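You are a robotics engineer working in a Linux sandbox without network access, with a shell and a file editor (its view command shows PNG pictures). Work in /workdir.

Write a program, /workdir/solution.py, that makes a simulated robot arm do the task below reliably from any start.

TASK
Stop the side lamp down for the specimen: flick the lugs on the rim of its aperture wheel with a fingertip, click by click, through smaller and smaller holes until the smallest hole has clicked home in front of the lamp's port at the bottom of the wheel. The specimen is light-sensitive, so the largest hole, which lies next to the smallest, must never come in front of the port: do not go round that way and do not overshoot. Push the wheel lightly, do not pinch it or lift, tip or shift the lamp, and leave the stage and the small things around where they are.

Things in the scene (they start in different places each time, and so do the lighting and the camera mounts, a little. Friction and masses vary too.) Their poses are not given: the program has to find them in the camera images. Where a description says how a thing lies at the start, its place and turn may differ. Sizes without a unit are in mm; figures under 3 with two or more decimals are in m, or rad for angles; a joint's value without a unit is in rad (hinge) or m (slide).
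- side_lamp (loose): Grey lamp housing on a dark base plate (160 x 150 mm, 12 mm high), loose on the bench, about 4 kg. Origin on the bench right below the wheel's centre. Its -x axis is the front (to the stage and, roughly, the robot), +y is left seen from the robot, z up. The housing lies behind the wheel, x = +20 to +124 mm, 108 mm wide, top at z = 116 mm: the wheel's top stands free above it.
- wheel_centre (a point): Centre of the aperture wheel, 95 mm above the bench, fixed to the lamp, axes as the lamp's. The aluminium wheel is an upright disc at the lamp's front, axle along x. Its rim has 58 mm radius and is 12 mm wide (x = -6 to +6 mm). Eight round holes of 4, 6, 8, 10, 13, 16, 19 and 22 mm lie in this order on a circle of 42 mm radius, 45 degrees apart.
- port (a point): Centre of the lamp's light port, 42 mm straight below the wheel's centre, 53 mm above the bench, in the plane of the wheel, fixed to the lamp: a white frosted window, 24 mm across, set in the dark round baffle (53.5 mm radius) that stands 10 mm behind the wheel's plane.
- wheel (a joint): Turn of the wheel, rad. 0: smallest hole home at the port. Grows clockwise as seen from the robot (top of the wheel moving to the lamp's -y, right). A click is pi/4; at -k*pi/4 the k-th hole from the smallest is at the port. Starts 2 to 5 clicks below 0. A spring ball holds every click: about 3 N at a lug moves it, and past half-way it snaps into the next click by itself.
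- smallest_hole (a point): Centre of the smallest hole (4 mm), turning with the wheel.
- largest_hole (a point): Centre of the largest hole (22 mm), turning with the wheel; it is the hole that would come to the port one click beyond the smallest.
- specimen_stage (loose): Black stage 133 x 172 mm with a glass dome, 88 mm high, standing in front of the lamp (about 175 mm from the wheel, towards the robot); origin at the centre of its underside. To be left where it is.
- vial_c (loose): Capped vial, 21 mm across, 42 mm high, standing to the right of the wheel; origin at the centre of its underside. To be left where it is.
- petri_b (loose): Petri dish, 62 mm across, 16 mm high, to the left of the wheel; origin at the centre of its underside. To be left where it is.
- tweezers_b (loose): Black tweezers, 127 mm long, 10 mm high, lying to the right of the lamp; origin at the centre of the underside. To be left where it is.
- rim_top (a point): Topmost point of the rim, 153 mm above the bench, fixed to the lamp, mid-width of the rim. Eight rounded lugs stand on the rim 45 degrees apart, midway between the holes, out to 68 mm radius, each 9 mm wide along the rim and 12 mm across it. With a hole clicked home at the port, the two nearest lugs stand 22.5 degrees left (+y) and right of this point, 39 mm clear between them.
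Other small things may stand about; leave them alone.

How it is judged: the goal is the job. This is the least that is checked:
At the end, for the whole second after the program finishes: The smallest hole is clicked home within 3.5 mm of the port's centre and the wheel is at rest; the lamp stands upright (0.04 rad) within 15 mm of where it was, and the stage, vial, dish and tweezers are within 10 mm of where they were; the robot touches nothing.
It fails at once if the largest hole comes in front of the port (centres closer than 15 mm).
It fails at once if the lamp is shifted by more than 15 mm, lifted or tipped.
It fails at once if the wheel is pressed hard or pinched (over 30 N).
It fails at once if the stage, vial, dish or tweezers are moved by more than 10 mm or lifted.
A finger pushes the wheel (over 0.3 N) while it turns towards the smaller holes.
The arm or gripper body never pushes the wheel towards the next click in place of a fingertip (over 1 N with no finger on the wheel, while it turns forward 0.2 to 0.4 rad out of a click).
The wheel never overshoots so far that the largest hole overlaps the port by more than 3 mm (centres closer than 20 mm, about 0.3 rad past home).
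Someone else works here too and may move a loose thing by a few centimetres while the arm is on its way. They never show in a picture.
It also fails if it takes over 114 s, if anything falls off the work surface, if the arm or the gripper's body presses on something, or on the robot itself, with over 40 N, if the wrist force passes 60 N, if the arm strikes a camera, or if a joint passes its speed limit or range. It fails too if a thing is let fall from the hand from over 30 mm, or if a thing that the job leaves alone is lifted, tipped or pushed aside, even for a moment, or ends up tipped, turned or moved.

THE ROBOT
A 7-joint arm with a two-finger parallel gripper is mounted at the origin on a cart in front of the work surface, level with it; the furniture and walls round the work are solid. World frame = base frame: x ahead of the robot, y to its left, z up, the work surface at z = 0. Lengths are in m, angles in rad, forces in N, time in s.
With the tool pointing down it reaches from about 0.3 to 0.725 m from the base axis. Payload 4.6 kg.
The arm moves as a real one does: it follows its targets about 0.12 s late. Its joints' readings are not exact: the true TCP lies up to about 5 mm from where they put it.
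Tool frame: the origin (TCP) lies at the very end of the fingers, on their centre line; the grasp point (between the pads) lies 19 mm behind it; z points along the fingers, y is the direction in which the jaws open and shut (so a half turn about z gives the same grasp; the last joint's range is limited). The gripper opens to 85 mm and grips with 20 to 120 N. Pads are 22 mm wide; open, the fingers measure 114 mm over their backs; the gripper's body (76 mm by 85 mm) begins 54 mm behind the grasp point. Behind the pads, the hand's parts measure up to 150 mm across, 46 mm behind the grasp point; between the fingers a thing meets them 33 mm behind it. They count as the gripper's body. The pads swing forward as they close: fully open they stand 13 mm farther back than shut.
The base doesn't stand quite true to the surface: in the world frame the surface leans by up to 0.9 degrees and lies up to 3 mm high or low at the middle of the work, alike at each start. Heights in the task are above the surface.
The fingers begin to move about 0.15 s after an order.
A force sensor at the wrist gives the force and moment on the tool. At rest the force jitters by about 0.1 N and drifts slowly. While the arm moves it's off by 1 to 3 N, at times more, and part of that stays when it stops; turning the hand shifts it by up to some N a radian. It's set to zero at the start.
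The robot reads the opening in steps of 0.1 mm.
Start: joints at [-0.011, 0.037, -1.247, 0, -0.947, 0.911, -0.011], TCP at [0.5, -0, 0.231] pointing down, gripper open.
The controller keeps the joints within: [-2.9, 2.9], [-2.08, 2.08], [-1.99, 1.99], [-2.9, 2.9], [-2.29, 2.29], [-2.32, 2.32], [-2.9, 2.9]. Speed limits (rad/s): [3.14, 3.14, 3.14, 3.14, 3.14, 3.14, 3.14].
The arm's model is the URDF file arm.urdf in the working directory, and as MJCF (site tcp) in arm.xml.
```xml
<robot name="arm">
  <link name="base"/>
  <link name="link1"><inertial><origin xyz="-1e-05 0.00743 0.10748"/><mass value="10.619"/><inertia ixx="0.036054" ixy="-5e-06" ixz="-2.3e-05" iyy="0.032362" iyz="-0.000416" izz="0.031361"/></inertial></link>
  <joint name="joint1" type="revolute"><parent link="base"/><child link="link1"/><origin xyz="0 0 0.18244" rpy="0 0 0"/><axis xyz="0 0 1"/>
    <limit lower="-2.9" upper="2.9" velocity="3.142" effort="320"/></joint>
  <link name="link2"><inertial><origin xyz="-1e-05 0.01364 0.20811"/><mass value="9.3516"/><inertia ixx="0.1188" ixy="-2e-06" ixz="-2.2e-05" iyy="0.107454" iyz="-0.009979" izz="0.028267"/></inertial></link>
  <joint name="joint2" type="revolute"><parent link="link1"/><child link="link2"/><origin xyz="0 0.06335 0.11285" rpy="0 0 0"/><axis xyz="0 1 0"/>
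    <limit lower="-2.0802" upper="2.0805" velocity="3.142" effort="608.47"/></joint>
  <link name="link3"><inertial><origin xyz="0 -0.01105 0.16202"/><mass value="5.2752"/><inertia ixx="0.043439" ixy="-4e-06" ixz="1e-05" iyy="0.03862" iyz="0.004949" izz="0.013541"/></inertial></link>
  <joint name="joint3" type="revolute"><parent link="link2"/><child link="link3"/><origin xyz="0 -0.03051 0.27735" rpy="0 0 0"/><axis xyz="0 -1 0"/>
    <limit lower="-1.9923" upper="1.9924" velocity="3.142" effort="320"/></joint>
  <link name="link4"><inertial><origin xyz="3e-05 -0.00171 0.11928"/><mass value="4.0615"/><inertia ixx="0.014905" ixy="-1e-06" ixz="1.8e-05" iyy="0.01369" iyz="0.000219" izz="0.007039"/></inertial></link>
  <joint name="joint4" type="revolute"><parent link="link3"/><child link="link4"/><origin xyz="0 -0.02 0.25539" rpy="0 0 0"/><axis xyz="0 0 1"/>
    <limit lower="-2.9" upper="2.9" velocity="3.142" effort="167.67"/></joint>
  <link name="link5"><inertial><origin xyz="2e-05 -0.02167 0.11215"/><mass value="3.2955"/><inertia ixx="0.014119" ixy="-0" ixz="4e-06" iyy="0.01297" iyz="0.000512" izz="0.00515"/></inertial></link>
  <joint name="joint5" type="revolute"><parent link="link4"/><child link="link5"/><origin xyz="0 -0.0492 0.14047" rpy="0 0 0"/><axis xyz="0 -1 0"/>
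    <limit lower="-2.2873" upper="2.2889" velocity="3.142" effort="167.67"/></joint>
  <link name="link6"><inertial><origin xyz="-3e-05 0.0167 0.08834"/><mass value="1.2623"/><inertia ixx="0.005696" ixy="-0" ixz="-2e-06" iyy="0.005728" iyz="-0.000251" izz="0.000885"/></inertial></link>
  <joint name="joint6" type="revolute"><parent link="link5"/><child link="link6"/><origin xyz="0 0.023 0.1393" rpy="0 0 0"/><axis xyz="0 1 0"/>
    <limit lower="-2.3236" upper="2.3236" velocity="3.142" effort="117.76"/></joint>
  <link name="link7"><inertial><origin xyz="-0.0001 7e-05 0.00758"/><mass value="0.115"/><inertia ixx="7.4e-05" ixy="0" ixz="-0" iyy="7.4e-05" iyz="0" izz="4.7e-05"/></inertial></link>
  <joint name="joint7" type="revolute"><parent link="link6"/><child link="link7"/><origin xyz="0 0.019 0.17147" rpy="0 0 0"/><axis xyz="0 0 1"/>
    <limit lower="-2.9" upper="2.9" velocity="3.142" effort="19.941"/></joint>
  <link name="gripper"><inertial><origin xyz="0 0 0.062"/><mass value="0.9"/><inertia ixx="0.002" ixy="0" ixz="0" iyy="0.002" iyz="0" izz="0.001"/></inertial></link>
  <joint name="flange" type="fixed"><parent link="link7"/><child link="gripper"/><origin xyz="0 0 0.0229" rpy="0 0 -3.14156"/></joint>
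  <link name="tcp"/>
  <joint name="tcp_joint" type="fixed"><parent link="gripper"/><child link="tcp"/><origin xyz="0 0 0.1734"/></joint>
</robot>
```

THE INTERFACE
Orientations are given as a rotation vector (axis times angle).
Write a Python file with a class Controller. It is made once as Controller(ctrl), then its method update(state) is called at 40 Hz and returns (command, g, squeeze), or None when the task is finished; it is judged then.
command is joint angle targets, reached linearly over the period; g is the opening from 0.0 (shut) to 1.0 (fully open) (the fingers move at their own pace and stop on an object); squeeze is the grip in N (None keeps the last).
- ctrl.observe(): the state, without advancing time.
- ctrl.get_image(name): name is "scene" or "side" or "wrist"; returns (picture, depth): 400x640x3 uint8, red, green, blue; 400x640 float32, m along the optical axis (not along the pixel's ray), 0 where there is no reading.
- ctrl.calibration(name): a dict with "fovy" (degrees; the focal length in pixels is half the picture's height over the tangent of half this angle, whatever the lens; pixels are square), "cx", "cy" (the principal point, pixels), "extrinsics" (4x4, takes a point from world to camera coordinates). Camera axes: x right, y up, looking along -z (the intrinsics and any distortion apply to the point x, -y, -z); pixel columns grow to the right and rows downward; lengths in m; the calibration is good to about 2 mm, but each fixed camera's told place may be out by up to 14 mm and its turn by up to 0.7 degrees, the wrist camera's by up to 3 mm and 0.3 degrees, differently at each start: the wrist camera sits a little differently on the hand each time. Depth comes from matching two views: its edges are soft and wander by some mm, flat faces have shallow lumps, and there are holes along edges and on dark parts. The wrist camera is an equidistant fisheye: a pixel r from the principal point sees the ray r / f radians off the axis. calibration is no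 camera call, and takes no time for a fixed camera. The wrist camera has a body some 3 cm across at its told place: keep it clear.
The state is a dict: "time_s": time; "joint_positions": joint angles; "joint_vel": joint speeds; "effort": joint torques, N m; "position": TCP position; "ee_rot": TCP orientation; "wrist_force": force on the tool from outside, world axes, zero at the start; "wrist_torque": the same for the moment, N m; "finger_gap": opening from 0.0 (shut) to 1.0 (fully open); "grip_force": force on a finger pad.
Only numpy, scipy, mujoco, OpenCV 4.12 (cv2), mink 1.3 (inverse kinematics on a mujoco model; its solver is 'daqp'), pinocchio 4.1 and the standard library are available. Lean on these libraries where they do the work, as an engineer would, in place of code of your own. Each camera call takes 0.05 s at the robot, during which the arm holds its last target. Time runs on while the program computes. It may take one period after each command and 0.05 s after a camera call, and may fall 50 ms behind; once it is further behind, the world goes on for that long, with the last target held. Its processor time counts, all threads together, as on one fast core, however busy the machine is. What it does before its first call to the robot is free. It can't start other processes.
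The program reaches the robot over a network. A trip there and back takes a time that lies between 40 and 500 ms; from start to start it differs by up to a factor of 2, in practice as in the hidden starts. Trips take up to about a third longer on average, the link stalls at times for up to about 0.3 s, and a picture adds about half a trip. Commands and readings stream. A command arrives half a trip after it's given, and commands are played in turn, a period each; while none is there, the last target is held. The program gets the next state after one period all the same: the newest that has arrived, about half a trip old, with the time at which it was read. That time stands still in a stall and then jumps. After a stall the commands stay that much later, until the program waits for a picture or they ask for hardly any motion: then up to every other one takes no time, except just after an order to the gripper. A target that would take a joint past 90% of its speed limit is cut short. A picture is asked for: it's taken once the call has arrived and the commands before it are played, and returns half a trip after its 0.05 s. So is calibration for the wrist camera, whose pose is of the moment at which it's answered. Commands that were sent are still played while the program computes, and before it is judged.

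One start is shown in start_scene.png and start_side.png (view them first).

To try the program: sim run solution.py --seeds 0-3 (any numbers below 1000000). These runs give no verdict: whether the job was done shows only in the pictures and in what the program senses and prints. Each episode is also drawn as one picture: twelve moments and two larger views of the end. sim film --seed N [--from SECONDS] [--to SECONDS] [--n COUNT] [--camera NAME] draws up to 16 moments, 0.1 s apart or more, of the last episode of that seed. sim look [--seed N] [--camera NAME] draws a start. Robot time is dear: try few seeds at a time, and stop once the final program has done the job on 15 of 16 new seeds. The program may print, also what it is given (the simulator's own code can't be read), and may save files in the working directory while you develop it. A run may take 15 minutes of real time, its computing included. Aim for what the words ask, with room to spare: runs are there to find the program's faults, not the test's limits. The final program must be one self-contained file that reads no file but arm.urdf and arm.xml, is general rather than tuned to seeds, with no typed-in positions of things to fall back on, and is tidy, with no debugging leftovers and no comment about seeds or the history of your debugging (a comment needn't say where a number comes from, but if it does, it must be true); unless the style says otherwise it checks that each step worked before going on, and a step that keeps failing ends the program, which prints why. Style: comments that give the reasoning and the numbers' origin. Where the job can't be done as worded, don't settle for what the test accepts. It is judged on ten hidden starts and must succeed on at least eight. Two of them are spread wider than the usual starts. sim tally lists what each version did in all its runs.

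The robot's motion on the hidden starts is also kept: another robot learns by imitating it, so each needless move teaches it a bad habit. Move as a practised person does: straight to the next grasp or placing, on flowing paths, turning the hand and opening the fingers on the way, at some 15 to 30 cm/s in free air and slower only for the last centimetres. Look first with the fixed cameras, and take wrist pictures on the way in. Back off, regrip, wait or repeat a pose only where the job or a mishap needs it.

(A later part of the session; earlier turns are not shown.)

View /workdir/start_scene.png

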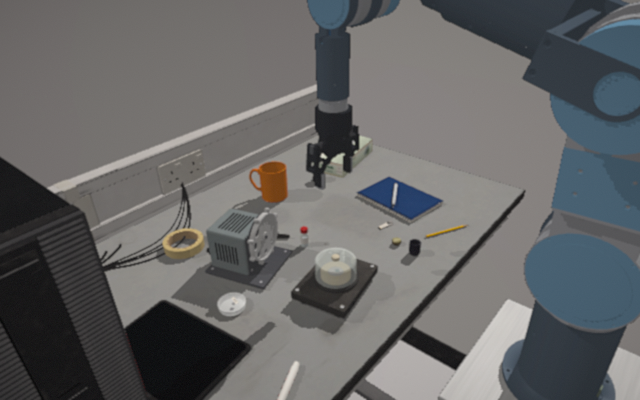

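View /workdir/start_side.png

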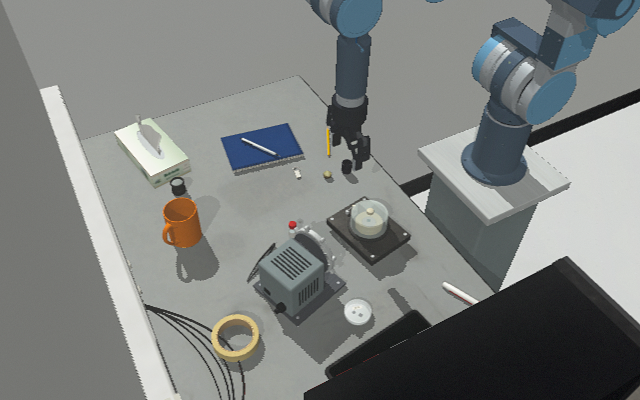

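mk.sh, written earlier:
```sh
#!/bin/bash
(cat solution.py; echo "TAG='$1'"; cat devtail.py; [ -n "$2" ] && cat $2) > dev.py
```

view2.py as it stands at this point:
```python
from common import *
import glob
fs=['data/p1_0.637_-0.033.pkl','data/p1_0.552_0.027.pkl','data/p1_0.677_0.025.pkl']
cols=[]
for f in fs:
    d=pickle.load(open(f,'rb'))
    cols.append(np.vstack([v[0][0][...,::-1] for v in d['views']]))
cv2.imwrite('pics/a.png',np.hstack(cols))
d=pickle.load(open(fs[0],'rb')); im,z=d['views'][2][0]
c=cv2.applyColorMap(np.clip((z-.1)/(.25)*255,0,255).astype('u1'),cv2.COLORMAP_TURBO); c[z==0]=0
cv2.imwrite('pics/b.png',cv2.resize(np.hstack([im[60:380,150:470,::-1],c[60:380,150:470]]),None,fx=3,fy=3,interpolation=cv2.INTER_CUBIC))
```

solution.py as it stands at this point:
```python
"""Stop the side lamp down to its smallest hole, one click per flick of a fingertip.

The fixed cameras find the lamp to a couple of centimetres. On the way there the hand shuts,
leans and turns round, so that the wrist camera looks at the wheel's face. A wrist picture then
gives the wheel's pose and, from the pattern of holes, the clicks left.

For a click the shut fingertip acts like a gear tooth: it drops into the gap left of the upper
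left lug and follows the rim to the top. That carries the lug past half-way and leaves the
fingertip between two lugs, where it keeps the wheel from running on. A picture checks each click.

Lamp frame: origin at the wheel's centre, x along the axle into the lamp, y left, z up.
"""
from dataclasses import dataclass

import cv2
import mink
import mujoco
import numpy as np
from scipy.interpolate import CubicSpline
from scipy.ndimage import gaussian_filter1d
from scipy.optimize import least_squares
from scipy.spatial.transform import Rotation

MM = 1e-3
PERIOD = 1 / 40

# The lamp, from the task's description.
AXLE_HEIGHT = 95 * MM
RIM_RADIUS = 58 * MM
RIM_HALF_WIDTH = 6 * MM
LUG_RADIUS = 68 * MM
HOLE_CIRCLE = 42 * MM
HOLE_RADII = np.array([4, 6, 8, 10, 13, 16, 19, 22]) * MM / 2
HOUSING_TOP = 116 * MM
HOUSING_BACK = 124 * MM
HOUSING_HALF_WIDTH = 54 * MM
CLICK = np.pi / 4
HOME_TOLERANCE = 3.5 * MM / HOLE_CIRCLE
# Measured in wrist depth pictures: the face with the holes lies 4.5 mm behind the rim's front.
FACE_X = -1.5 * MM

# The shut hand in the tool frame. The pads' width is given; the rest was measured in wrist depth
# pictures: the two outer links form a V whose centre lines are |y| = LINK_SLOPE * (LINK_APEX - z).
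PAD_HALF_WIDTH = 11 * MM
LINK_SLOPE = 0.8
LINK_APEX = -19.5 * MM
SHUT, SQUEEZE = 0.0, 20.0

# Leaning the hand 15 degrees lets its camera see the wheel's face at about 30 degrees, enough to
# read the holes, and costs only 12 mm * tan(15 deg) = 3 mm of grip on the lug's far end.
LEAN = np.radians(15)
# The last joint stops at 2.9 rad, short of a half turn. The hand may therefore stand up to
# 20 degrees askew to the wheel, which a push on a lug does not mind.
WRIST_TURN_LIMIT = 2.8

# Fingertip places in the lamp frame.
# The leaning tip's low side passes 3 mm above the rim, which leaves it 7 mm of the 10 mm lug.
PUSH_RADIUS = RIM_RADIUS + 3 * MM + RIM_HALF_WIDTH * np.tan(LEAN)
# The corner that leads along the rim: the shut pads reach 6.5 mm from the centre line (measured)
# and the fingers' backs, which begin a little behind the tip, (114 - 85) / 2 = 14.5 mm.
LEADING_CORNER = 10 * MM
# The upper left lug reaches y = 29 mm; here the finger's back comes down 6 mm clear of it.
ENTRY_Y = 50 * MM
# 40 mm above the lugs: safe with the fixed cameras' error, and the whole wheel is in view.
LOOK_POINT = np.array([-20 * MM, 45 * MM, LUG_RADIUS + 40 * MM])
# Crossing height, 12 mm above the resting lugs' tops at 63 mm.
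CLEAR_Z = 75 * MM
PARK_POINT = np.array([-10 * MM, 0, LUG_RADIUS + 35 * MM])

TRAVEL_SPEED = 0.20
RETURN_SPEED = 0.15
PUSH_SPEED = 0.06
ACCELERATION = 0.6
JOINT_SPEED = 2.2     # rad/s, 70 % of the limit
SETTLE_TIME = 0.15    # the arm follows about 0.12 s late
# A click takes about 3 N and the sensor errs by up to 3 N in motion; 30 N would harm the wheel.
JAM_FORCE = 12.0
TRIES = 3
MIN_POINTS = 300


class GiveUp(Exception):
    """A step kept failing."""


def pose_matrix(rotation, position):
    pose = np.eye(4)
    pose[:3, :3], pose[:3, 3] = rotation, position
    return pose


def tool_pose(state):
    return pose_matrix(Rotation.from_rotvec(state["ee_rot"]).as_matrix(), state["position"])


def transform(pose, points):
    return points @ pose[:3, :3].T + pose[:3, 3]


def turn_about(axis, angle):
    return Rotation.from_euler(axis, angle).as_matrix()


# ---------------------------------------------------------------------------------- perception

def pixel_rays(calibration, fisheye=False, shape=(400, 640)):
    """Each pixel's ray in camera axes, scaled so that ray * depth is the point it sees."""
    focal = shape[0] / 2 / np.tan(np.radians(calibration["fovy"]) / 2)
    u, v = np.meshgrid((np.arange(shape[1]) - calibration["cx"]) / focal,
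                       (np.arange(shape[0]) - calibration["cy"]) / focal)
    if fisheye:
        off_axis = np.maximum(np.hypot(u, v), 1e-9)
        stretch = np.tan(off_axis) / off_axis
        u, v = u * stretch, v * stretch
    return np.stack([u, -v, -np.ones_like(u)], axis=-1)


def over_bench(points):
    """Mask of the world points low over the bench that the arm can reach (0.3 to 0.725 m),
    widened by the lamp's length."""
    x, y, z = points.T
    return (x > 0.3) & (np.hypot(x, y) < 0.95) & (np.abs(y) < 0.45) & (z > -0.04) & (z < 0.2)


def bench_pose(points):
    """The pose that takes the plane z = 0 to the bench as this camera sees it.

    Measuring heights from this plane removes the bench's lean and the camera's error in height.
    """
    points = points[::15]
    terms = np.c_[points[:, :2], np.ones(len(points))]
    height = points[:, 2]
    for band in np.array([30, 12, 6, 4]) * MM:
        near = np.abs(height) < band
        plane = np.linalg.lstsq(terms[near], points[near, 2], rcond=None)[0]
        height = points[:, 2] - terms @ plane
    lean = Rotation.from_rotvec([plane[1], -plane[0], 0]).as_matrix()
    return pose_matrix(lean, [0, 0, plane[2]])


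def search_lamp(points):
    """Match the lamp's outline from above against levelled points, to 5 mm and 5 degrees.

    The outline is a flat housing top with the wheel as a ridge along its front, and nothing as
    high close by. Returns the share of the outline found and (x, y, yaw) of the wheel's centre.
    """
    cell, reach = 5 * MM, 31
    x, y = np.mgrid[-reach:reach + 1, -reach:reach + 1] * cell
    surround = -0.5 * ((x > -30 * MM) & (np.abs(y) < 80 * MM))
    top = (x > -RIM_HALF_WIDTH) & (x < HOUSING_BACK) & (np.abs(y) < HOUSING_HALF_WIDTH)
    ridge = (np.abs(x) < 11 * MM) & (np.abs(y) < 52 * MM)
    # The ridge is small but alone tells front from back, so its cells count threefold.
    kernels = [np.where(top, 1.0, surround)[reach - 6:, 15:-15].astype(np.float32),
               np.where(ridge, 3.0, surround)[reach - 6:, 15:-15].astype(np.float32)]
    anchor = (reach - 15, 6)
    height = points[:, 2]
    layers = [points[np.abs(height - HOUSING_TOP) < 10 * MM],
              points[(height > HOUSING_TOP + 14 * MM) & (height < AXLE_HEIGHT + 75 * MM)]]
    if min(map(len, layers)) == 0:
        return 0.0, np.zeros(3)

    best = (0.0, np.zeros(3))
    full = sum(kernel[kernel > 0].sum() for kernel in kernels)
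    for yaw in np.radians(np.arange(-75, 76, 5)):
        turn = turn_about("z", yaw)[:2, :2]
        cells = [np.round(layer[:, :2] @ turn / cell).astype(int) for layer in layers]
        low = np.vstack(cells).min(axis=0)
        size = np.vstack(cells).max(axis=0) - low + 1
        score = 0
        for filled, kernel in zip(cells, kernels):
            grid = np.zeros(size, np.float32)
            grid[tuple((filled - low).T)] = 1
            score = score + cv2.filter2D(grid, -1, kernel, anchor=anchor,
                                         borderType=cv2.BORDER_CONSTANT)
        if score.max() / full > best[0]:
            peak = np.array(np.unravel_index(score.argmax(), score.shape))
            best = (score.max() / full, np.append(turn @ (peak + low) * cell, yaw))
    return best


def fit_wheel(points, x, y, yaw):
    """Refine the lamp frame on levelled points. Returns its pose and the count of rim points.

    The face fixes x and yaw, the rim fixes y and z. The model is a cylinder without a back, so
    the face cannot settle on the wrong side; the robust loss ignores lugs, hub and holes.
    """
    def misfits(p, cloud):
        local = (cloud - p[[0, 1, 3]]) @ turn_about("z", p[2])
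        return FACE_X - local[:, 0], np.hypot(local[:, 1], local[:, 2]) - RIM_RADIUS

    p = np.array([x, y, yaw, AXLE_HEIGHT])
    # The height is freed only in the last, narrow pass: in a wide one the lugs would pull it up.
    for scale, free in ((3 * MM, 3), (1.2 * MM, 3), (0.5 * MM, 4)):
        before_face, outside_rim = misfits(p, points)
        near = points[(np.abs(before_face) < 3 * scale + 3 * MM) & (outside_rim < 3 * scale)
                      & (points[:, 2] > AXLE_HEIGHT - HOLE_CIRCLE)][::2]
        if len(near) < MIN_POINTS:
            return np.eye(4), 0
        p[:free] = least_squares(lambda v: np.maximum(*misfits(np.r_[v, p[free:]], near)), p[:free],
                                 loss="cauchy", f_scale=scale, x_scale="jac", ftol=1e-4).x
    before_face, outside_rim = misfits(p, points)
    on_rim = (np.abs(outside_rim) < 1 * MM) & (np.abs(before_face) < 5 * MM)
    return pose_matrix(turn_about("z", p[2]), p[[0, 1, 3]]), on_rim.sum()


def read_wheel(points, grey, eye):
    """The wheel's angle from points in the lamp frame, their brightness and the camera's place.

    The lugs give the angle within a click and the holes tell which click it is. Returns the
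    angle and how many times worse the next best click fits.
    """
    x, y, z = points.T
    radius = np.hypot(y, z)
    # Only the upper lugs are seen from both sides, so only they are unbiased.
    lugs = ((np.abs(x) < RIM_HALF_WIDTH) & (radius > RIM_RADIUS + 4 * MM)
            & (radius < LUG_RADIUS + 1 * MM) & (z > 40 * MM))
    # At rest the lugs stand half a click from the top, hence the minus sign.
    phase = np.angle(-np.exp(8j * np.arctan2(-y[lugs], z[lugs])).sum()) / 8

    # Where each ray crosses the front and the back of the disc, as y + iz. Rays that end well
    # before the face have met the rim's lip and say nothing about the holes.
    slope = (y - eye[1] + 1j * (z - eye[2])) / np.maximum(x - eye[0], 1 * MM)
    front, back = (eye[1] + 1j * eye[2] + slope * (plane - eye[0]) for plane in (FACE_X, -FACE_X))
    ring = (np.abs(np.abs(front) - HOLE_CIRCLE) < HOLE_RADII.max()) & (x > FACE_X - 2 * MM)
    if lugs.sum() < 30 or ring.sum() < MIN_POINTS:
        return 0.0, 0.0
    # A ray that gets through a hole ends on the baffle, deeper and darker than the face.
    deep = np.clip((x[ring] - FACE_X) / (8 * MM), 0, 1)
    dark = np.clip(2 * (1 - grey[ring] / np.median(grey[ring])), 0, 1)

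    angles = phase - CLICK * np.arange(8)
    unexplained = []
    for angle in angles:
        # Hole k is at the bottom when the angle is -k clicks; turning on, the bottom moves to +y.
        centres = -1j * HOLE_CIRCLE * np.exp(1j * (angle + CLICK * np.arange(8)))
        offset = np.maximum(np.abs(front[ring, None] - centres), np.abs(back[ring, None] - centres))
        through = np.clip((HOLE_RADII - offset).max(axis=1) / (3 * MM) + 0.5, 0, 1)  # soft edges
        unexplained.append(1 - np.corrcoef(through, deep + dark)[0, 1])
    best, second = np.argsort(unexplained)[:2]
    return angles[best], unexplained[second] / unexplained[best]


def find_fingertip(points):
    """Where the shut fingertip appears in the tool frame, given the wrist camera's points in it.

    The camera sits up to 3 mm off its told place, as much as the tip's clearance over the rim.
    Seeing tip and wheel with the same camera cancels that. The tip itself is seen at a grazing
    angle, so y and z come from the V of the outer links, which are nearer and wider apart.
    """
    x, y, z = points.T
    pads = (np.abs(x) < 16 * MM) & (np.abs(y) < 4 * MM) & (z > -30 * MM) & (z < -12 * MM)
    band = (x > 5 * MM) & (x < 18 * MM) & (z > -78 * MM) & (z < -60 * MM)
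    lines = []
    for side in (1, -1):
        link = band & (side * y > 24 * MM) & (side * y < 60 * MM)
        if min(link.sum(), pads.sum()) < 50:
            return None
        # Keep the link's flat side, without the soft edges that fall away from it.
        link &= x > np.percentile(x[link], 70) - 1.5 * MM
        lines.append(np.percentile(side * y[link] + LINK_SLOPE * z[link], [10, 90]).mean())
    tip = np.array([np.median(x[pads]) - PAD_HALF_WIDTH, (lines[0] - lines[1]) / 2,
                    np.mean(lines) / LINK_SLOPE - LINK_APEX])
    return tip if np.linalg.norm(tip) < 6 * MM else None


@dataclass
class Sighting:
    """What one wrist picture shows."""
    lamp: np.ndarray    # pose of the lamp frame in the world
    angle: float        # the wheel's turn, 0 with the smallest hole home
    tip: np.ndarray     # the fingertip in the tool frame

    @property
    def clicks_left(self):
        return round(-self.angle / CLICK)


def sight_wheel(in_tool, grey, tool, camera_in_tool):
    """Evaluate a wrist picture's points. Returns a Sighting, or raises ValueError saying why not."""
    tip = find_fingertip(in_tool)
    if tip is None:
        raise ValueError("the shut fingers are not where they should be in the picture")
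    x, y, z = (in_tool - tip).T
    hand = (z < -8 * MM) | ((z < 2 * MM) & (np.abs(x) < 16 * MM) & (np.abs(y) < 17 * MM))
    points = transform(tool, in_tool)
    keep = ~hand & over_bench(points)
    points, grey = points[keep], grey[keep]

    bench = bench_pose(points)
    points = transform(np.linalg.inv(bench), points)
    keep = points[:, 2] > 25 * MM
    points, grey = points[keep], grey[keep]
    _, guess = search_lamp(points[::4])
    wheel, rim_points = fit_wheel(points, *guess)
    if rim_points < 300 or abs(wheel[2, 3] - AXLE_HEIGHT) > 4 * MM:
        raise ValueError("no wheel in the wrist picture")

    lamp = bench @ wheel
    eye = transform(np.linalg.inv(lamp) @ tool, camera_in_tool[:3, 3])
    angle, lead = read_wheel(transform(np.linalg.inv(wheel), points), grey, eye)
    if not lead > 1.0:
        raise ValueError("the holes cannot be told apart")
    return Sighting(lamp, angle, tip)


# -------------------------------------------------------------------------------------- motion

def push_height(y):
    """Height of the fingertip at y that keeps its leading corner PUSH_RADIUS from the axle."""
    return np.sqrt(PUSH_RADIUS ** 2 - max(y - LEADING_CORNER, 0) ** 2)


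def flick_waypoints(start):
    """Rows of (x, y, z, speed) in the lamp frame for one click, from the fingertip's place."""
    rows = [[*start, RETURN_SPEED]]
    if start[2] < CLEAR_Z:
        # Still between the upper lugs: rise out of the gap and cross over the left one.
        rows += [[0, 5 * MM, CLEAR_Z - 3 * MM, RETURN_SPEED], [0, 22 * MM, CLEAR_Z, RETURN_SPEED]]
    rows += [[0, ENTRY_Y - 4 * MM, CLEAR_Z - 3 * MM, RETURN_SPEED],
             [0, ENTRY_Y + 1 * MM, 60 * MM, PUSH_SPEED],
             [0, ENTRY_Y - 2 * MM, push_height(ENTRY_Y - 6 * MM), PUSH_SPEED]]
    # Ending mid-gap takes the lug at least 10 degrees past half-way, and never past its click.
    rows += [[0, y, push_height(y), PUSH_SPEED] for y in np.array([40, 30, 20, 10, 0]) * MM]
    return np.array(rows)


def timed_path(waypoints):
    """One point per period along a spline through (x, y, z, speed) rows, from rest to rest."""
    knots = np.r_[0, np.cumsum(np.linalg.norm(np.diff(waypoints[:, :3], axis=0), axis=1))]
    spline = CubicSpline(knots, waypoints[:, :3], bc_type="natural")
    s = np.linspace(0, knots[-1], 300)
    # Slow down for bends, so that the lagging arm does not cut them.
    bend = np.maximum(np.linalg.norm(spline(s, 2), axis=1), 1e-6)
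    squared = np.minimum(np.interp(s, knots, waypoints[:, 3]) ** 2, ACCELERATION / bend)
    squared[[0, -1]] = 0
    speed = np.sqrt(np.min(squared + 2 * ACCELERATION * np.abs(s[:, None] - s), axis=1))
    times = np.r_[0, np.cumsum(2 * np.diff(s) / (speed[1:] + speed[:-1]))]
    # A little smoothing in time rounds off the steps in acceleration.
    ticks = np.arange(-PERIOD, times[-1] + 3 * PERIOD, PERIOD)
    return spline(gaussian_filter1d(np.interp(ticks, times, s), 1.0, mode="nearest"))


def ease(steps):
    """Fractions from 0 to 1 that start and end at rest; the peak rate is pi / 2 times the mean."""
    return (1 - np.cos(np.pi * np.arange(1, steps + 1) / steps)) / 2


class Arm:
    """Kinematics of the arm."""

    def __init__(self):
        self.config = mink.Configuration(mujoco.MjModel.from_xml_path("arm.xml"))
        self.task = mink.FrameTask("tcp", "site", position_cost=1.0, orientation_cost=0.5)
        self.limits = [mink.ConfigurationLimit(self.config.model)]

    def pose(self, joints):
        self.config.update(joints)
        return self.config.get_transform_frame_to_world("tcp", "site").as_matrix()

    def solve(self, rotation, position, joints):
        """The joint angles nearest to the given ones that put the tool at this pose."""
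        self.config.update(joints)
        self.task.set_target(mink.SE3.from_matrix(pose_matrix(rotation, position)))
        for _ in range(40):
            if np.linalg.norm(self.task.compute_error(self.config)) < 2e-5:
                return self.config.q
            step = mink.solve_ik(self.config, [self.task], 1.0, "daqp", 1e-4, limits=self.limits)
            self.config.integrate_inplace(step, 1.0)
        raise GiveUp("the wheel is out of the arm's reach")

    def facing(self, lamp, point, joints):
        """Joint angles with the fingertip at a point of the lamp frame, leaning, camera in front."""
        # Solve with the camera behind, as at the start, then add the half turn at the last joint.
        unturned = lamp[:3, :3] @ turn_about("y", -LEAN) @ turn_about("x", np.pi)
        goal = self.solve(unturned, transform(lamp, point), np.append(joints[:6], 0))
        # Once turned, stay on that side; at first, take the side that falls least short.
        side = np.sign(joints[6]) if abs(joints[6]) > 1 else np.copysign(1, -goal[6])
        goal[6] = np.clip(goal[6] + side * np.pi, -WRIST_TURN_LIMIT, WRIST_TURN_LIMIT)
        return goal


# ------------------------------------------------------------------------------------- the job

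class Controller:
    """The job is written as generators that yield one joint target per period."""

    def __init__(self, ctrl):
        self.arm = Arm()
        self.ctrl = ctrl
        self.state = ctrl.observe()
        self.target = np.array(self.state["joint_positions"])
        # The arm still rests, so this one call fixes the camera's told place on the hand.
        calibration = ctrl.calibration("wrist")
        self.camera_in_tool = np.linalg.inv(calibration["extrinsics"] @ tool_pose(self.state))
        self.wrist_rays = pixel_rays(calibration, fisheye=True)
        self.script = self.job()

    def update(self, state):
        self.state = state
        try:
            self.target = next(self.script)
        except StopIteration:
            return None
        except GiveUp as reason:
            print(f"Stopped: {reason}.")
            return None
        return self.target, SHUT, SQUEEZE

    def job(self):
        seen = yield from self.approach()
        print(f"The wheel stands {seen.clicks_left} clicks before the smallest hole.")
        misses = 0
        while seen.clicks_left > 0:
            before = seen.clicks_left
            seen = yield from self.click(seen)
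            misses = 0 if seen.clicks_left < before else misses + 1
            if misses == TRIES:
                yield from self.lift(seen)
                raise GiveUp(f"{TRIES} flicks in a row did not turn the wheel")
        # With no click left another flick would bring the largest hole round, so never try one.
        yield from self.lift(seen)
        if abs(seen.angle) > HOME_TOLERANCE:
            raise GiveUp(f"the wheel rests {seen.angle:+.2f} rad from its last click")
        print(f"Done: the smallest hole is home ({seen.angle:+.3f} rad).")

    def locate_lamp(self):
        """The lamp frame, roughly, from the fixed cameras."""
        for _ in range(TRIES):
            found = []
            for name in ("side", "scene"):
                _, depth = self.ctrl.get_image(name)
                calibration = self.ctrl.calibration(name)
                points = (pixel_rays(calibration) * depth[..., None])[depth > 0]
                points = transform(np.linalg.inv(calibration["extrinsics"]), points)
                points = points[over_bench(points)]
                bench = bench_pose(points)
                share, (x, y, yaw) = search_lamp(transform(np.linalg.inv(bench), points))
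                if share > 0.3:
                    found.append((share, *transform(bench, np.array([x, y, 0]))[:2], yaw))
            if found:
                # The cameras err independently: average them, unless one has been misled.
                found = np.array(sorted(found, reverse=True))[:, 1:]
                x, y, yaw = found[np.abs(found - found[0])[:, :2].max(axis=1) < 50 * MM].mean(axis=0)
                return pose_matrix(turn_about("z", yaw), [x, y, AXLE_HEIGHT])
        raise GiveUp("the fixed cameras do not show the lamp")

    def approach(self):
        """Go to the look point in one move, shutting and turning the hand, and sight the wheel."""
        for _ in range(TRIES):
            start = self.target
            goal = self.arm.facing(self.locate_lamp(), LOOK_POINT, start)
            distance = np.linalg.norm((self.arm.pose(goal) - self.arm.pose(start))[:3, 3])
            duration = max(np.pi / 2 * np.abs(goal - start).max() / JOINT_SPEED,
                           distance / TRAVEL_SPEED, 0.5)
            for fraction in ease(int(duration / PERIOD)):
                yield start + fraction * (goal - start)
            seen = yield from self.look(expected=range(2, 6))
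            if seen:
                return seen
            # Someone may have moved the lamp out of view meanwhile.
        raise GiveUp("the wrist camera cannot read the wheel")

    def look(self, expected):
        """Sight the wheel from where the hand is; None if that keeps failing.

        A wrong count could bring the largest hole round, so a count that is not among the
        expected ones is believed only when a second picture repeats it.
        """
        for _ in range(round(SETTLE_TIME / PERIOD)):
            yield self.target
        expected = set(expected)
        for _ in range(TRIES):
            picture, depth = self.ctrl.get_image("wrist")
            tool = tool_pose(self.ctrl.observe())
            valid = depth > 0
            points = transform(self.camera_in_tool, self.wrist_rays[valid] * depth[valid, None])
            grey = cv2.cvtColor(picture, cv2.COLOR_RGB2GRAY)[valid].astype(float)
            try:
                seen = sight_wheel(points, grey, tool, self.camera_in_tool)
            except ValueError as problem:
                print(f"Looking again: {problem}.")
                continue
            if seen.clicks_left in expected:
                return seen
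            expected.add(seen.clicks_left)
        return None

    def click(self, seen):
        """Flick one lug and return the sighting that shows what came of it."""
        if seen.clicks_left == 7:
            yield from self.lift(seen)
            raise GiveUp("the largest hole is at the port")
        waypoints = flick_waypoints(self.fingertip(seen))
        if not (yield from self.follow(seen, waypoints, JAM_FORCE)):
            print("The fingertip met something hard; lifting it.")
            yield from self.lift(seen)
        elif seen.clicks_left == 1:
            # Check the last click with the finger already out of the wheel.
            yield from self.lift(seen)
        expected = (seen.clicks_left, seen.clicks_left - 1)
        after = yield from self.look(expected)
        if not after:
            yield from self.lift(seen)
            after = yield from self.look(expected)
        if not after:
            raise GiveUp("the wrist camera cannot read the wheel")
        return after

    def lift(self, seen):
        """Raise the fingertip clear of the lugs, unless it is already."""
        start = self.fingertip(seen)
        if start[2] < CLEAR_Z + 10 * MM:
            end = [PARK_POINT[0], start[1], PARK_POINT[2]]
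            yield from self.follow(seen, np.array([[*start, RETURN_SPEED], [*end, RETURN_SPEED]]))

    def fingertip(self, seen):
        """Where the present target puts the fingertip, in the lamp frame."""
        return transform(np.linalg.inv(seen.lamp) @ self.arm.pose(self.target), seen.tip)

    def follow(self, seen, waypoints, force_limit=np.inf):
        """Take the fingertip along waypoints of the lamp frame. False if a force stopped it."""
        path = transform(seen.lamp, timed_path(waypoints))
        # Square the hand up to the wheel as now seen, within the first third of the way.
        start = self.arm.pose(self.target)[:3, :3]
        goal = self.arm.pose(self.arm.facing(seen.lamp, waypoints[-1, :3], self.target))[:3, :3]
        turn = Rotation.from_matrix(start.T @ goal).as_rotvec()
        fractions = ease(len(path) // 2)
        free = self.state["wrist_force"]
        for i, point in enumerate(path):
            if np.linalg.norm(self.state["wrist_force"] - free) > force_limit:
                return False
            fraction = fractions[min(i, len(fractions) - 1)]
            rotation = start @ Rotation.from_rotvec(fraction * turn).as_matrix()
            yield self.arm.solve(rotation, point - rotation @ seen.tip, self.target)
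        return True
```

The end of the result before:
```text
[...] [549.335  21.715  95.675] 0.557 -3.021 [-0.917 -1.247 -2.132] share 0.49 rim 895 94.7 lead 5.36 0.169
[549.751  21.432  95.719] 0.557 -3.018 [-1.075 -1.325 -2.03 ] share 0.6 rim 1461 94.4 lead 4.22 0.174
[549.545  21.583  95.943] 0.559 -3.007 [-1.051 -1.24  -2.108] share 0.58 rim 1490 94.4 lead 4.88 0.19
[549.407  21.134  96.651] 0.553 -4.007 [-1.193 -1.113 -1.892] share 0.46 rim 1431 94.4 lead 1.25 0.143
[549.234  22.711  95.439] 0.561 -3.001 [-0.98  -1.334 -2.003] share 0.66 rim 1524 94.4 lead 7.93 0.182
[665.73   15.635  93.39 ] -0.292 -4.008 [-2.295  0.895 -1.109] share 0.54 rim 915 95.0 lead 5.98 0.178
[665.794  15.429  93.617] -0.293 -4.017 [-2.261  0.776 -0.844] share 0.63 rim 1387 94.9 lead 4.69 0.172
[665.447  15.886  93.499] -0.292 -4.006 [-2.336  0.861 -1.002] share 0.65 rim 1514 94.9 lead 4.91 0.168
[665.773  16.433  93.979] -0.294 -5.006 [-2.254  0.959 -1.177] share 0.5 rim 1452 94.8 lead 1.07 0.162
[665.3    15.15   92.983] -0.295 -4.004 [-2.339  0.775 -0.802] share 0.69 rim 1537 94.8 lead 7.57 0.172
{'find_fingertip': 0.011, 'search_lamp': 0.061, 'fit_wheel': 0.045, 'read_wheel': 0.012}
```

```bash
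cd /workdir; cat > off3.py <<'E'
import solution as S, pickle, numpy as np, cv2, glob, re, inspect
from solution import *
np.set_printoptions(precision=1,suppress=True,linewidth=250)
cases=[]; rw=S.read_wheel
def spy(*a):
    cases.append(a); return rw(*a)
S.read_wheel=spy
def go(im,z,st,cit,rays):
    v=z>0
    try: sight_wheel(transform(cit,rays[v]*z[v,None]),cv2.cvtColor(im,cv2.COLOR_RGB2GRAY)[v].astype(float),tool_pose(st),cit)
    except ValueError: pass
for f,idx in zip(sorted(glob.glob('logs/a_*')),([0,1,2,3,4,5],[0,1,5,8,9],[0,1,9,12,13])):
    L=pickle.load(open(f,'rb')); rays=pixel_rays(L['wrist_cal'],True); w=[p for p in L['pics'] if p[0]=='wrist']
    for i in idx: go(*w[i][1],w[i][2],L['cit'],rays)
truth=[5,4,3,2,1,0,3,2,1,1,0,4,3,1,1,0]
for f,k in zip(['data/p1_0.637_-0.033.pkl','data/p1_0.552_0.027.pkl','data/p1_0.677_0.025.pkl'],(5,3,4)):
    d=pickle.load(open(f,'rb')); cit=np.linalg.inv(d['wrist_cal']['extrinsics']@tool_pose(d['state'])); rays=pixel_rays(d['wrist_cal'],True)
    (im,z),cal,st,_=d['views'][3]; go(im,z,st,cit,rays); truth.append(k)
src=inspect.getsource(rw); print(np.array(truth,float))
for fr,bk in((-1.5,1.5),(-1.5,.5),(-1.5,-.3),(-1.,1),(-1,0),(0,0)):
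  for soft in (3,5):
   for ev in('deep + dark','deep','dark'):
    s=src.replace('(FACE_X, -FACE_X)',f'({fr}*MM,{bk}*MM)').replace('/ (3 * MM) + 0.5',f'/({soft}*MM)+.5').replace('through, deep + dark','through,'+ev)
    g=dict(vars(S)); exec(s,g); r=[g['read_wheel'](*c) for c in cases]
    print(fr,bk,soft,ev.ljust(11),np.array([l if round(-a/CLICK)==k else -l for (a,l),k in zip(r,truth)]))
E
OMP_NUM_THREADS=1 python3 off3.py
```

```text
[5. 4. 3. 2. 1. 0. 3. 2. 1. 1. 0. 4. 3. 1. 1. 0. 5. 3. 4.]
-1.5 1.5 3 deep + dark [ 5.5  7.1  6.4  7.5  3.3  1.5  4.3  9.6  5.2  3.5  2.1  4.1  7.9  6.1  5.5  2.5  1.5 -1.3 -1.1]
-1.5 1.5 3 deep        [ 3.6  4.6  3.6  4.   2.4  1.5  2.8  5.4  3.   2.2  2.1  2.5  4.2  2.7  3.1  2.1  1.6 -1.1 -1.3]
-1.5 1.5 3 dark        [ 3.6  5.8  7.9 10.8  2.4  1.2  3.9  8.6  3.9  3.5  1.3  3.6  6.9  7.1  4.8  1.9  1.1 -1.3  1.1]
-1.5 1.5 5 deep + dark [ 6.1  6.7  6.1  6.7  3.2  1.6  4.8  8.4  5.1  4.1  2.4  4.6  7.4  6.1  6.3  2.8  1.6 -1.3 -1. ]
-1.5 1.5 5 deep        [ 4.2  5.   3.8  4.1  2.7  1.7  3.2  5.4  3.3  2.6  2.6  2.9  4.6  3.   3.6  2.5  1.7 -1.1 -1.2]
-1.5 1.5 5 dark        [ 3.6  4.9  6.3  7.6  2.   1.1  3.8  6.8  3.4  3.5  1.2  3.5  5.7  5.8  4.4  1.8  1.2 -1.4  1.1]
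-1.5 0.5 3 deep + dark [ 3.4  4.1  3.9  3.7  2.9  1.7  3.6  5.1  4.3  3.4  2.3  3.1  5.2  4.9  3.7  2.3  1.4 -1.   1. ]
-1.5 0.5 3 deep        [3.7 4.7 4.  3.5 3.1 1.8 3.9 5.5 4.4 3.  3.  2.9 5.6 4.  4.  2.6 1.7 1.1 1.1]
-1.5 0.5 3 dark        [ 2.2  2.7  2.9  2.9  1.9  1.3  2.3  3.   2.3  2.1  1.3  2.2  3.1  3.   2.2  1.6  1.1 -1.2  1. ]
-1.5 0.5 5 deep + dark [ 3.6  4.1  4.   3.7  2.8  1.7  3.8  4.8  3.9  3.6  2.3  3.2  5.1  4.7  3.8  2.4  1.5 -1.   1.1]
-1.5 0.5 5 deep        [4.  4.6 4.  3.5 3.1 2.  4.  4.9 4.1 3.3 3.1 3.1 5.3 3.9 4.  2.8 1.7 1.1 1.1]
-1.5 0.5 5 dark        [ 2.2  2.7  3.   2.9  1.8  1.2  2.4  3.1  2.3  2.1  1.2  2.2  3.2  2.9  2.3  1.6  1.1 -1.2  1. ]
-1.5 -0.3 3 deep + dark [2.4 2.5 2.3 2.1 2.  1.5 2.6 2.8 2.5 2.2 1.9 2.3 3.1 2.8 2.3 1.9 1.3 1.1 1.1]
-1.5 -0.3 3 deep        [2.8 3.1 2.7 2.3 2.3 1.7 3.2 3.4 3.  2.4 2.6 2.5 3.8 3.3 2.8 2.3 1.5 1.2 1.2]
-1.5 -0.3 3 dark        [ 1.7  1.8  1.9  1.7  1.5  1.2  1.8  1.9  1.7  1.6  1.2  1.7  2.1  2.   1.7  1.4  1.1 -1.1 -1.1]
-1.5 -0.3 5 deep + dark [2.5 2.6 2.5 2.2 2.  1.5 2.7 2.9 2.5 2.3 1.9 2.4 3.2 2.8 2.4 1.9 1.3 1.  1.1]
-1.5 -0.3 5 deep        [3.  3.2 2.8 2.4 2.3 1.8 3.2 3.3 2.8 2.5 2.7 2.6 3.9 3.2 2.8 2.4 1.5 1.2 1.2]
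-1.5 -0.3 5 dark        [ 1.7  1.9  1.9  1.8  1.5  1.1  1.8  2.   1.7  1.6  1.2  1.8  2.2  2.   1.7  1.4  1.1 -1.1 -1.1]
-1.0 1 3 deep + dark [ 4.7  5.4  5.9  6.2  4.7  2.2  4.2  7.6  6.   4.6  3.2  4.   7.2  7.8  5.4  3.4  1.3 -1.1  1.1]
-1.0 1 3 deep        [ 4.6  5.3  4.9  4.6  4.   2.3  3.7  6.5  4.4  3.3  3.4  3.3  6.2  4.2  4.7  3.2  1.4 -1.   1.1]
-1.0 1 3 dark        [ 2.6  3.3  4.5  5.   2.7  1.5  2.9  4.4  3.   2.6  1.6  2.6  4.3  4.8  2.9  2.1  1.  -1.2  1.1]
-1.0 1 5 deep + dark [ 4.9  4.9  5.3  5.5  3.8  2.1  4.2  6.6  5.   4.6  3.1  4.1  6.4  6.4  5.2  3.3  1.3 -1.1  1.1]
-1.0 1 5 deep        [4.7 5.  4.5 4.2 3.8 2.4 3.8 5.7 4.  3.4 3.6 3.5 5.6 3.9 4.5 3.4 1.5 1.  1.1]
-1.0 1 5 dark        [ 2.6  3.1  4.1  4.4  2.2  1.4  2.9  4.1  2.8  2.6  1.4  2.6  4.   4.   2.9  1.9  1.  -1.2  1.1]
-1 0 3 deep + dark [2.8 2.8 2.7 2.5 2.4 1.9 2.9 3.3 2.9 2.6 2.6 2.6 3.7 3.4 2.7 2.5 1.2 1.1 1.1]
-1 0 3 deep        [3.4 3.7 3.2 2.8 2.8 2.3 3.5 4.2 3.5 3.  3.4 2.9 4.7 4.  3.4 3.  1.4 1.2 1.3]
-1 0 3 dark        [ 1.8  1.9  2.   1.9  1.7  1.4  1.9  2.1  1.8  1.6  1.4  1.8  2.3  2.1  1.7  1.6  1.  -1.1 -1.1]
-1 0 5 deep + dark [2.9 2.8 2.8 2.6 2.4 1.9 2.9 3.3 2.8 2.7 2.5 2.6 3.7 3.3 2.7 2.4 1.2 1.  1.1]
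-1 0 5 deep        [3.5 3.6 3.2 2.9 2.8 2.3 3.4 4.  3.2 3.  3.3 3.  4.6 3.7 3.3 3.  1.4 1.2 1.3]
-1 0 5 dark        [ 1.8  1.9  2.1  2.   1.7  1.3  2.   2.2  1.8  1.7  1.3  1.8  2.4  2.1  1.8  1.6  1.1 -1.2 -1.1]
0 0 3 deep + dark [2.2 2.  2.2 2.  1.7 1.7 2.5 2.6 2.1 2.2 2.1 2.2 3.  2.4 2.  2.1 1.1 1.1 1.1]
0 0 3 deep        [2.8 2.6 2.6 2.3 2.1 2.2 3.  3.4 2.5 2.8 2.6 2.7 3.9 2.9 2.5 2.8 1.2 1.2 1.3]
0 0 3 dark        [ 1.5  1.4  1.8  1.5  1.3  1.2  1.7  1.7  1.4  1.4  1.3  1.5  1.9  1.6  1.4  1.3  1.  -1.1 -1.1]
0 0 5 deep + dark [2.3 2.1 2.4 2.2 1.9 1.8 2.5 2.8 2.2 2.3 2.2 2.3 3.1 2.5 2.2 2.2 1.2 1.1 1.1]
0 0 5 deep        [2.9 2.6 2.7 2.5 2.3 2.3 2.9 3.4 2.5 2.8 2.7 2.8 3.8 2.9 2.6 2.8 1.2 1.2 1.3]
0 0 5 dark        [ 1.5  1.6  1.9  1.7  1.4  1.3  1.8  1.9  1.5  1.5  1.4  1.6  2.1  1.8  1.5  1.4  1.  -1.1 -1.1]
```

```bash
cd /workdir; python3 - <<'E'
s=open('solution.py').read()
def rep(a,b):
    global s
    assert s.count(a)==1,a
    s=s.replace(a,b)
rep('''fingertip between two lugs, where it keeps the wheel from running on. A picture checks each click.
''','''fingertip between two lugs, where it keeps the wheel from running on. Each click is checked by
feel, as a push at the wrist. The last one cannot be taken back, so the holes are read again
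before it, and once more after it.
''')
rep('''FACE_X = -1.5 * MM
''','''FACE_X = -1.5 * MM
# The disc's thickness that best explained the holes' look in slanting wrist pictures.
DISC_HALF_THICKNESS = 1 * MM
''')
rep("(FACE_X, -FACE_X))","(-DISC_HALF_THICKNESS, DISC_HALF_THICKNESS))")
rep('''    front, back = (eye[1] + 1j * eye[2] + slope * (plane - eye[0]) for plane in (-DISC''','''    front, back = (eye[1] + 1j * eye[2] + slope * (plane - eye[0])
                   for plane in (-DISC''')
rep('''    angle, lead = read_wheel(transform(np.linalg.inv(wheel), points), grey, eye)
    if not lead > 1.0:
''','''    # In wrist pictures the holes could not be counted at a slant of 17 degrees, and could at 27.
    if -eye[0] / np.linalg.norm(eye) < np.sin(np.radians(22)):
        raise ValueError("the wheel is seen too nearly edge-on")
    angle, lead = read_wheel(transform(np.linalg.inv(wheel), points), grey, eye)
    # In those pictures wrong counts led by at most 1.3, good views by 2 or more.
    if not lead > 1.6:
''')
rep("if rim_points < 300 or","if rim_points < MIN_POINTS or")
rep('''PARK_POINT = np.array([-10 * MM, 0, LUG_RADIUS + 35 * MM])
''','''# Out of the wheel and drawn back, for a good view of the lower holes.
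PARK_X, PARK_Z = -25 * MM, LUG_RADIUS + 25 * MM
''')
rep("JOINT_SPEED = 2.2     # rad/s, 70 % of the limit","JOINT_SPEED = 2.5     # rad/s, 80 % of the limit")
rep('''JAM_FORCE = 12.0
''','''JAM_FORCE = 12.0
# A click pushed back with 2 to 3.5 N in force traces, the free moves just before with under 1 N.
FELT_FORCE = 1.2
# In the same traces the push began at y = 40 mm and was strongest over this stretch.
FELT_FROM, FELT_TO = 38 * MM, 30 * MM
''')
rep('''        rows += [[0, 5 * MM, CLEAR_Z - 3 * MM, RETURN_SPEED], [0, 22 * MM, CLEAR_Z, RETURN_SPEED]]
    rows += [[0, ENTRY_Y - 4 * MM, CLEAR_Z - 3 * MM, RETURN_SPEED],
             [0, ENTRY_Y + 1 * MM, 60 * MM, PUSH_SPEED],
             [0, ENTRY_Y - 2 * MM, push_height(ENTRY_Y - 6 * MM), PUSH_SPEED]]
''','''        rows += [[0, 6 * MM, CLEAR_Z - 3 * MM, RETURN_SPEED],
                 [0, 24 * MM, CLEAR_Z, RETURN_SPEED],
                 [0, ENTRY_Y - 5 * MM, CLEAR_Z - 4 * MM, RETURN_SPEED]]
    else:
        rows += [[0, ENTRY_Y, CLEAR_Z - 3 * MM, RETURN_SPEED]]
    # Come down beside the lug and round into the arc along the rim.
    rows += [[0, ENTRY_Y + 1 * MM, 60 * MM, PUSH_SPEED],
             [0, ENTRY_Y - 2 * MM, push_height(ENTRY_Y - 6 * MM), PUSH_SPEED]]
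''')
a=s.index('    def job(self)'); b=s.index('    def locate_lamp')
s=s[:a]+'''    def job(self):
        seen = yield from self.approach()
        print(f"The wheel stands {seen.clicks_left} clicks before the smallest hole.")
        misses = 0
        # Counts run from 0 to 7; 7 is the largest hole, one click past home.
        while 0 < seen.clicks_left < 7 and misses < TRIES:
            before = seen.clicks_left
            seen = yield from self.turn_wheel(seen)
            misses = 0 if seen.clicks_left < before else misses + 1
        yield from self.lift(seen)
        if misses == TRIES:
            raise GiveUp(f"{TRIES} tries in a row did not turn the wheel")
        # With no click left another flick would bring the largest hole round, so none is tried.
        if abs(seen.angle) > HOME_TOLERANCE:
            raise GiveUp(f"the wheel rests at {seen.angle:+.2f} rad instead of home")
        print(f"Done: the smallest hole is home ({seen.angle:+.3f} rad).")

'''+s[b:]
a=s.index('    def approach(self)')
s=s[:a]+'''    def approach(self):
        """Go to the look point in one move, shutting and turning the hand, and sight the wheel."""
        for _ in range(TRIES):
            start = self.target
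            goal = self.arm.facing(self.locate_lamp(), LOOK_POINT, start)
            distance = np.linalg.norm((self.arm.pose(goal) - self.arm.pose(start))[:3, 3])
            duration = max(np.pi / 2 * np.abs(goal - start).max() / JOINT_SPEED,
                           distance / TRAVEL_SPEED, 0.5)
            for fraction in ease(round(duration / PERIOD)):
                yield start + fraction * (goal - start)
            seen = yield from self.look(expected=range(2, 6))
            if seen:
                return seen
            # Someone may have moved the lamp out of good view meanwhile, so find it afresh.
        raise GiveUp("the wrist camera cannot read the wheel")

    def turn_wheel(self, seen):
        """Flick all clicks but the last, or else the last; return a sighting of the outcome."""
        left = seen.clicks_left
        expected = [left]
        for _ in range(max(left - 1, 1)):
            expected.append(expected[-1] - 1)
            if not (yield from self.flick(seen)):
                break
        if left == 1:
            # The wheel has to stay home without the finger, so take that out before looking.
            yield from self.lift(seen)
        for _ in range(TRIES):
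            after = yield from self.look(expected[-2:])
            if after:
                return after
            yield from self.lift(seen)
        raise GiveUp("the wrist camera cannot read the wheel")

    def look(self, expected):
        """Sight the wheel from where the hand is; None if the picture does not show it well.

        A wrong count could bring the largest hole round, so a count that is not among the
        expected ones is believed only when another picture repeats it.
        """
        for _ in range(round(SETTLE_TIME / PERIOD)):
            yield self.target
        expected = set(expected)
        for _ in range(TRIES):
            picture, depth = self.ctrl.get_image("wrist")
            tool = tool_pose(self.ctrl.observe())
            valid = depth > 0
            points = transform(self.camera_in_tool, self.wrist_rays[valid] * depth[valid, None])
            grey = cv2.cvtColor(picture, cv2.COLOR_RGB2GRAY)[valid].astype(float)
            try:
                seen = sight_wheel(points, grey, tool, self.camera_in_tool)
            except ValueError as problem:
                print(f"No reading: {problem}.")
                return None
            if seen.clicks_left in expected:
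                return seen
            expected.add(seen.clicks_left)
        return None

    def flick(self, seen):
        """Carry one lug over the top. Returns whether the wrist felt the click's resistance."""
        path = self.follow(seen, flick_waypoints(self.fingertip(seen)))
        # Readings trail the commands by a network trip, so they are sorted by where the finger was
        # when they were taken, and the finger waits in the gap (1 s at most) for the ones needed.
        start_force = self.state["wrist_force"]
        free, pushing, answered = [], [], False
        patience = round(1.0 / PERIOD)
        while True:
            if np.linalg.norm(self.state["wrist_force"] - start_force) > JAM_FORCE:
                print("The fingertip met something hard and backs off.")
                yield from self.lift(seen)
                return False
            _, y, z = transform(np.linalg.inv(seen.lamp) @ tool_pose(self.state), seen.tip)
            leftward = self.state["wrist_force"] @ seen.lamp[:3, 1]
            if z > LUG_RADIUS:
                free.append(leftward)
            elif free and z < PUSH_RADIUS and y < FELT_FROM:
                answered = y < FELT_TO
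                if not answered:
                    pushing.append(leftward)
            target = next(path, None)
            if target is None:
                patience -= 1
                if answered or patience < 0:
                    return bool(pushing) and np.median(pushing) - np.median(free) > FELT_FORCE
            yield self.target if target is None else target

    def lift(self, seen):
        """Raise the fingertip clear of the lugs, unless it is already."""
        x, y, z = self.fingertip(seen)
        if z < PARK_Z - 5 * MM:
            # Mostly upwards at first, so as not to drag along anything it touches.
            rows = [[x, y, z], [x + (PARK_X - x) / 4, y, (z + PARK_Z) / 2], [PARK_X, y, PARK_Z]]
            yield from self.follow(seen, np.c_[rows, np.full(3, RETURN_SPEED)])

    def fingertip(self, seen):
        """Where the present target puts the fingertip, in the lamp frame."""
        return transform(np.linalg.inv(seen.lamp) @ self.arm.pose(self.target), seen.tip)

    def follow(self, seen, waypoints):
        """Take the fingertip along (x, y, z, speed) waypoints of the lamp frame."""
        path = transform(seen.lamp, timed_path(waypoints))
        # Square the hand up to the wheel as now seen, within the first half of the way.
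        start = self.arm.pose(self.target)[:3, :3]
        goal = self.arm.pose(self.arm.facing(seen.lamp, waypoints[-1, :3], self.target))[:3, :3]
        turn = Rotation.from_matrix(start.T @ goal).as_rotvec()
        fractions = ease(len(path) // 2)
        for i, point in enumerate(path):
            fraction = fractions[min(i, len(fractions) - 1)]
            rotation = start @ Rotation.from_rotvec(fraction * turn).as_matrix()
            yield self.arm.solve(rotation, point - rotation @ seen.tip, self.target)
'''
rep('''elif free and z < PUSH_RADIUS and y < FELT_FROM:
                answered = y < FELT_TO
                if not answered:
                    pushing.append(leftward)''','''elif free and y < FELT_TO:
                answered = True
            elif free and y < FELT_FROM:
                pushing.append(leftward)''')
open('solution.py','w').write(s)
E
cat > reach.py <<'E'
from solution import *
np.set_printoptions(precision=2,suppress=True,linewidth=200)
arm=Arm(); q0=np.array([-0.011,0.037,-1.247,0,-0.947,0.911,-0.011]); Q=[]; worst=0
for x in(.45,.55,.65,.72,.76,.8):
  for y in(-.2,0,.2):
    for a in(-60,-30,0,30,60):
        lamp=pose_matrix(turn_about('z',np.radians(a)),[x,y,.095])
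        try:
            q=arm.facing(lamp,LOOK_POINT,q0); q1=arm.facing(lamp,np.array([0,.05,.052]),q);q2=arm.facing(lamp,np.array([0,0,.062]),q1); Q+=[q,q1,q2]
            P=np.array([arm.pose(q0+f*(q-q0))[:3,3] for f in np.linspace(0,1,20)]); d=P[-1]-P[0]; d/=np.linalg.norm(d); e=(P-P[0])-np.outer((P-P[0])@d,d)
            worst=max(worst,np.linalg.norm(e,axis=1).max()); assert P[:,2].min()>.195,(x,y,a,P[:,2].min())
        except GiveUp: print('no',x,y,a)
Q=np.array(Q); print(Q.min(0),Q.max(0),worst)
E
python3 reach.py
cat > touch.py <<'E'
_B2=Controller
class Controller(_B2):
    def job(s):
        seen=yield from s.approach()
        seen=yield from s.turn_wheel(seen)
        def goto(p,v=.03):
            yield from s.follow(seen,np.array([[*s.fingertip(seen),v],[*p,v]]))
        def hold(n):
            for _ in range(n): yield s.target
        for name,d,n0,st in(('down',np.array([0,0,-1.]),1.5,.3),('left',np.array([0,1.,0]),4,1)):
            base=np.array([0,0,PUSH_RADIUS]); yield from hold(30); f0=s.state['wrist_force']
            for i in range(14):
                yield from goto(base+d*(n0+i*st)*MM); yield from hold(28)
                f=(s.state['wrist_force']-f0)@seen.lamp[:3,:3]
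                if np.linalg.norm(f)>1.5: break
            print(name,'contact after',n0+i*st,'mm',f.round(1)); yield from goto(base)
        yield from s.lift(seen)
E
./mk.sh t touch.py; sim run dev.py --seeds 3-4
```

```text
no 0.72 0.2 -60
no 0.76 0.2 -60
no 0.8 -0.2 -60
no 0.8 -0.2 60
no 0.8 0 -60
no 0.8 0.2 -60
no 0.8 0.2 -30
[-0.76 -0.54 -1.88 -0.27 -1.25  0.42 -2.8 ] [ 0.72  1.11 -0.17  0.27 -0.37  1.42  2.8 ] 0.048566349116854514
seed 3: ran (33.16 s, 0.17 s of it while the program computed)
  peaks (forces smoothed over 0.04 s; joint_speed as a share of its limit): {'wrist_N': 2.92, 'joint_speed': 0.78}
  printed:
      coarse [6.658e+02 3.000e-01 9.500e+01] 0.087
      seen [658.5  -6.7  93.4] 0.082 clicks -5.009 tip [-0.3  0.8 -2.1] lead 5.84
      seen [658.2  -6.4  94.2] 0.079 clicks -0.997 tip [-0.2  0.7 -1.8] lead 9.17
    down contact after 3.0 mm [-0.3 -0.   1.8]
    left contact after 15 mm [ 0.4 -2.1 -0.3]
      logs/t_18056677.pkl
seed 4: ran (28.74 s, 0.15 s of it while the program computed)
  peaks (forces smoothed over 0.04 s; joint_speed as a share of its limit): {'wrist_N': 3.71, 'joint_speed': 0.79}
  printed:
      coarse [641.6  20.7  95. ] -0.305
      seen [641.6  15.1  91.5] -0.286 clicks -3.029 tip [0.4 0.6 1. ] lead 3.86
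      seen [640.6  15.6  91.2] -0.286 clicks -1.007 tip [0.4 0.6 1. ] lead 6.4
    down contact after 2.7 mm [-0.8 -0.   3.3]
    left contact after 16 mm [ 0.1 -2.7 -1. ]
      logs/t_18046015.pkl
seed 3 drawn, picture: /workdir/pics/film_14_3.png
seed 4 drawn, picture: /workdir/pics/film_14_4.png
2 run
```

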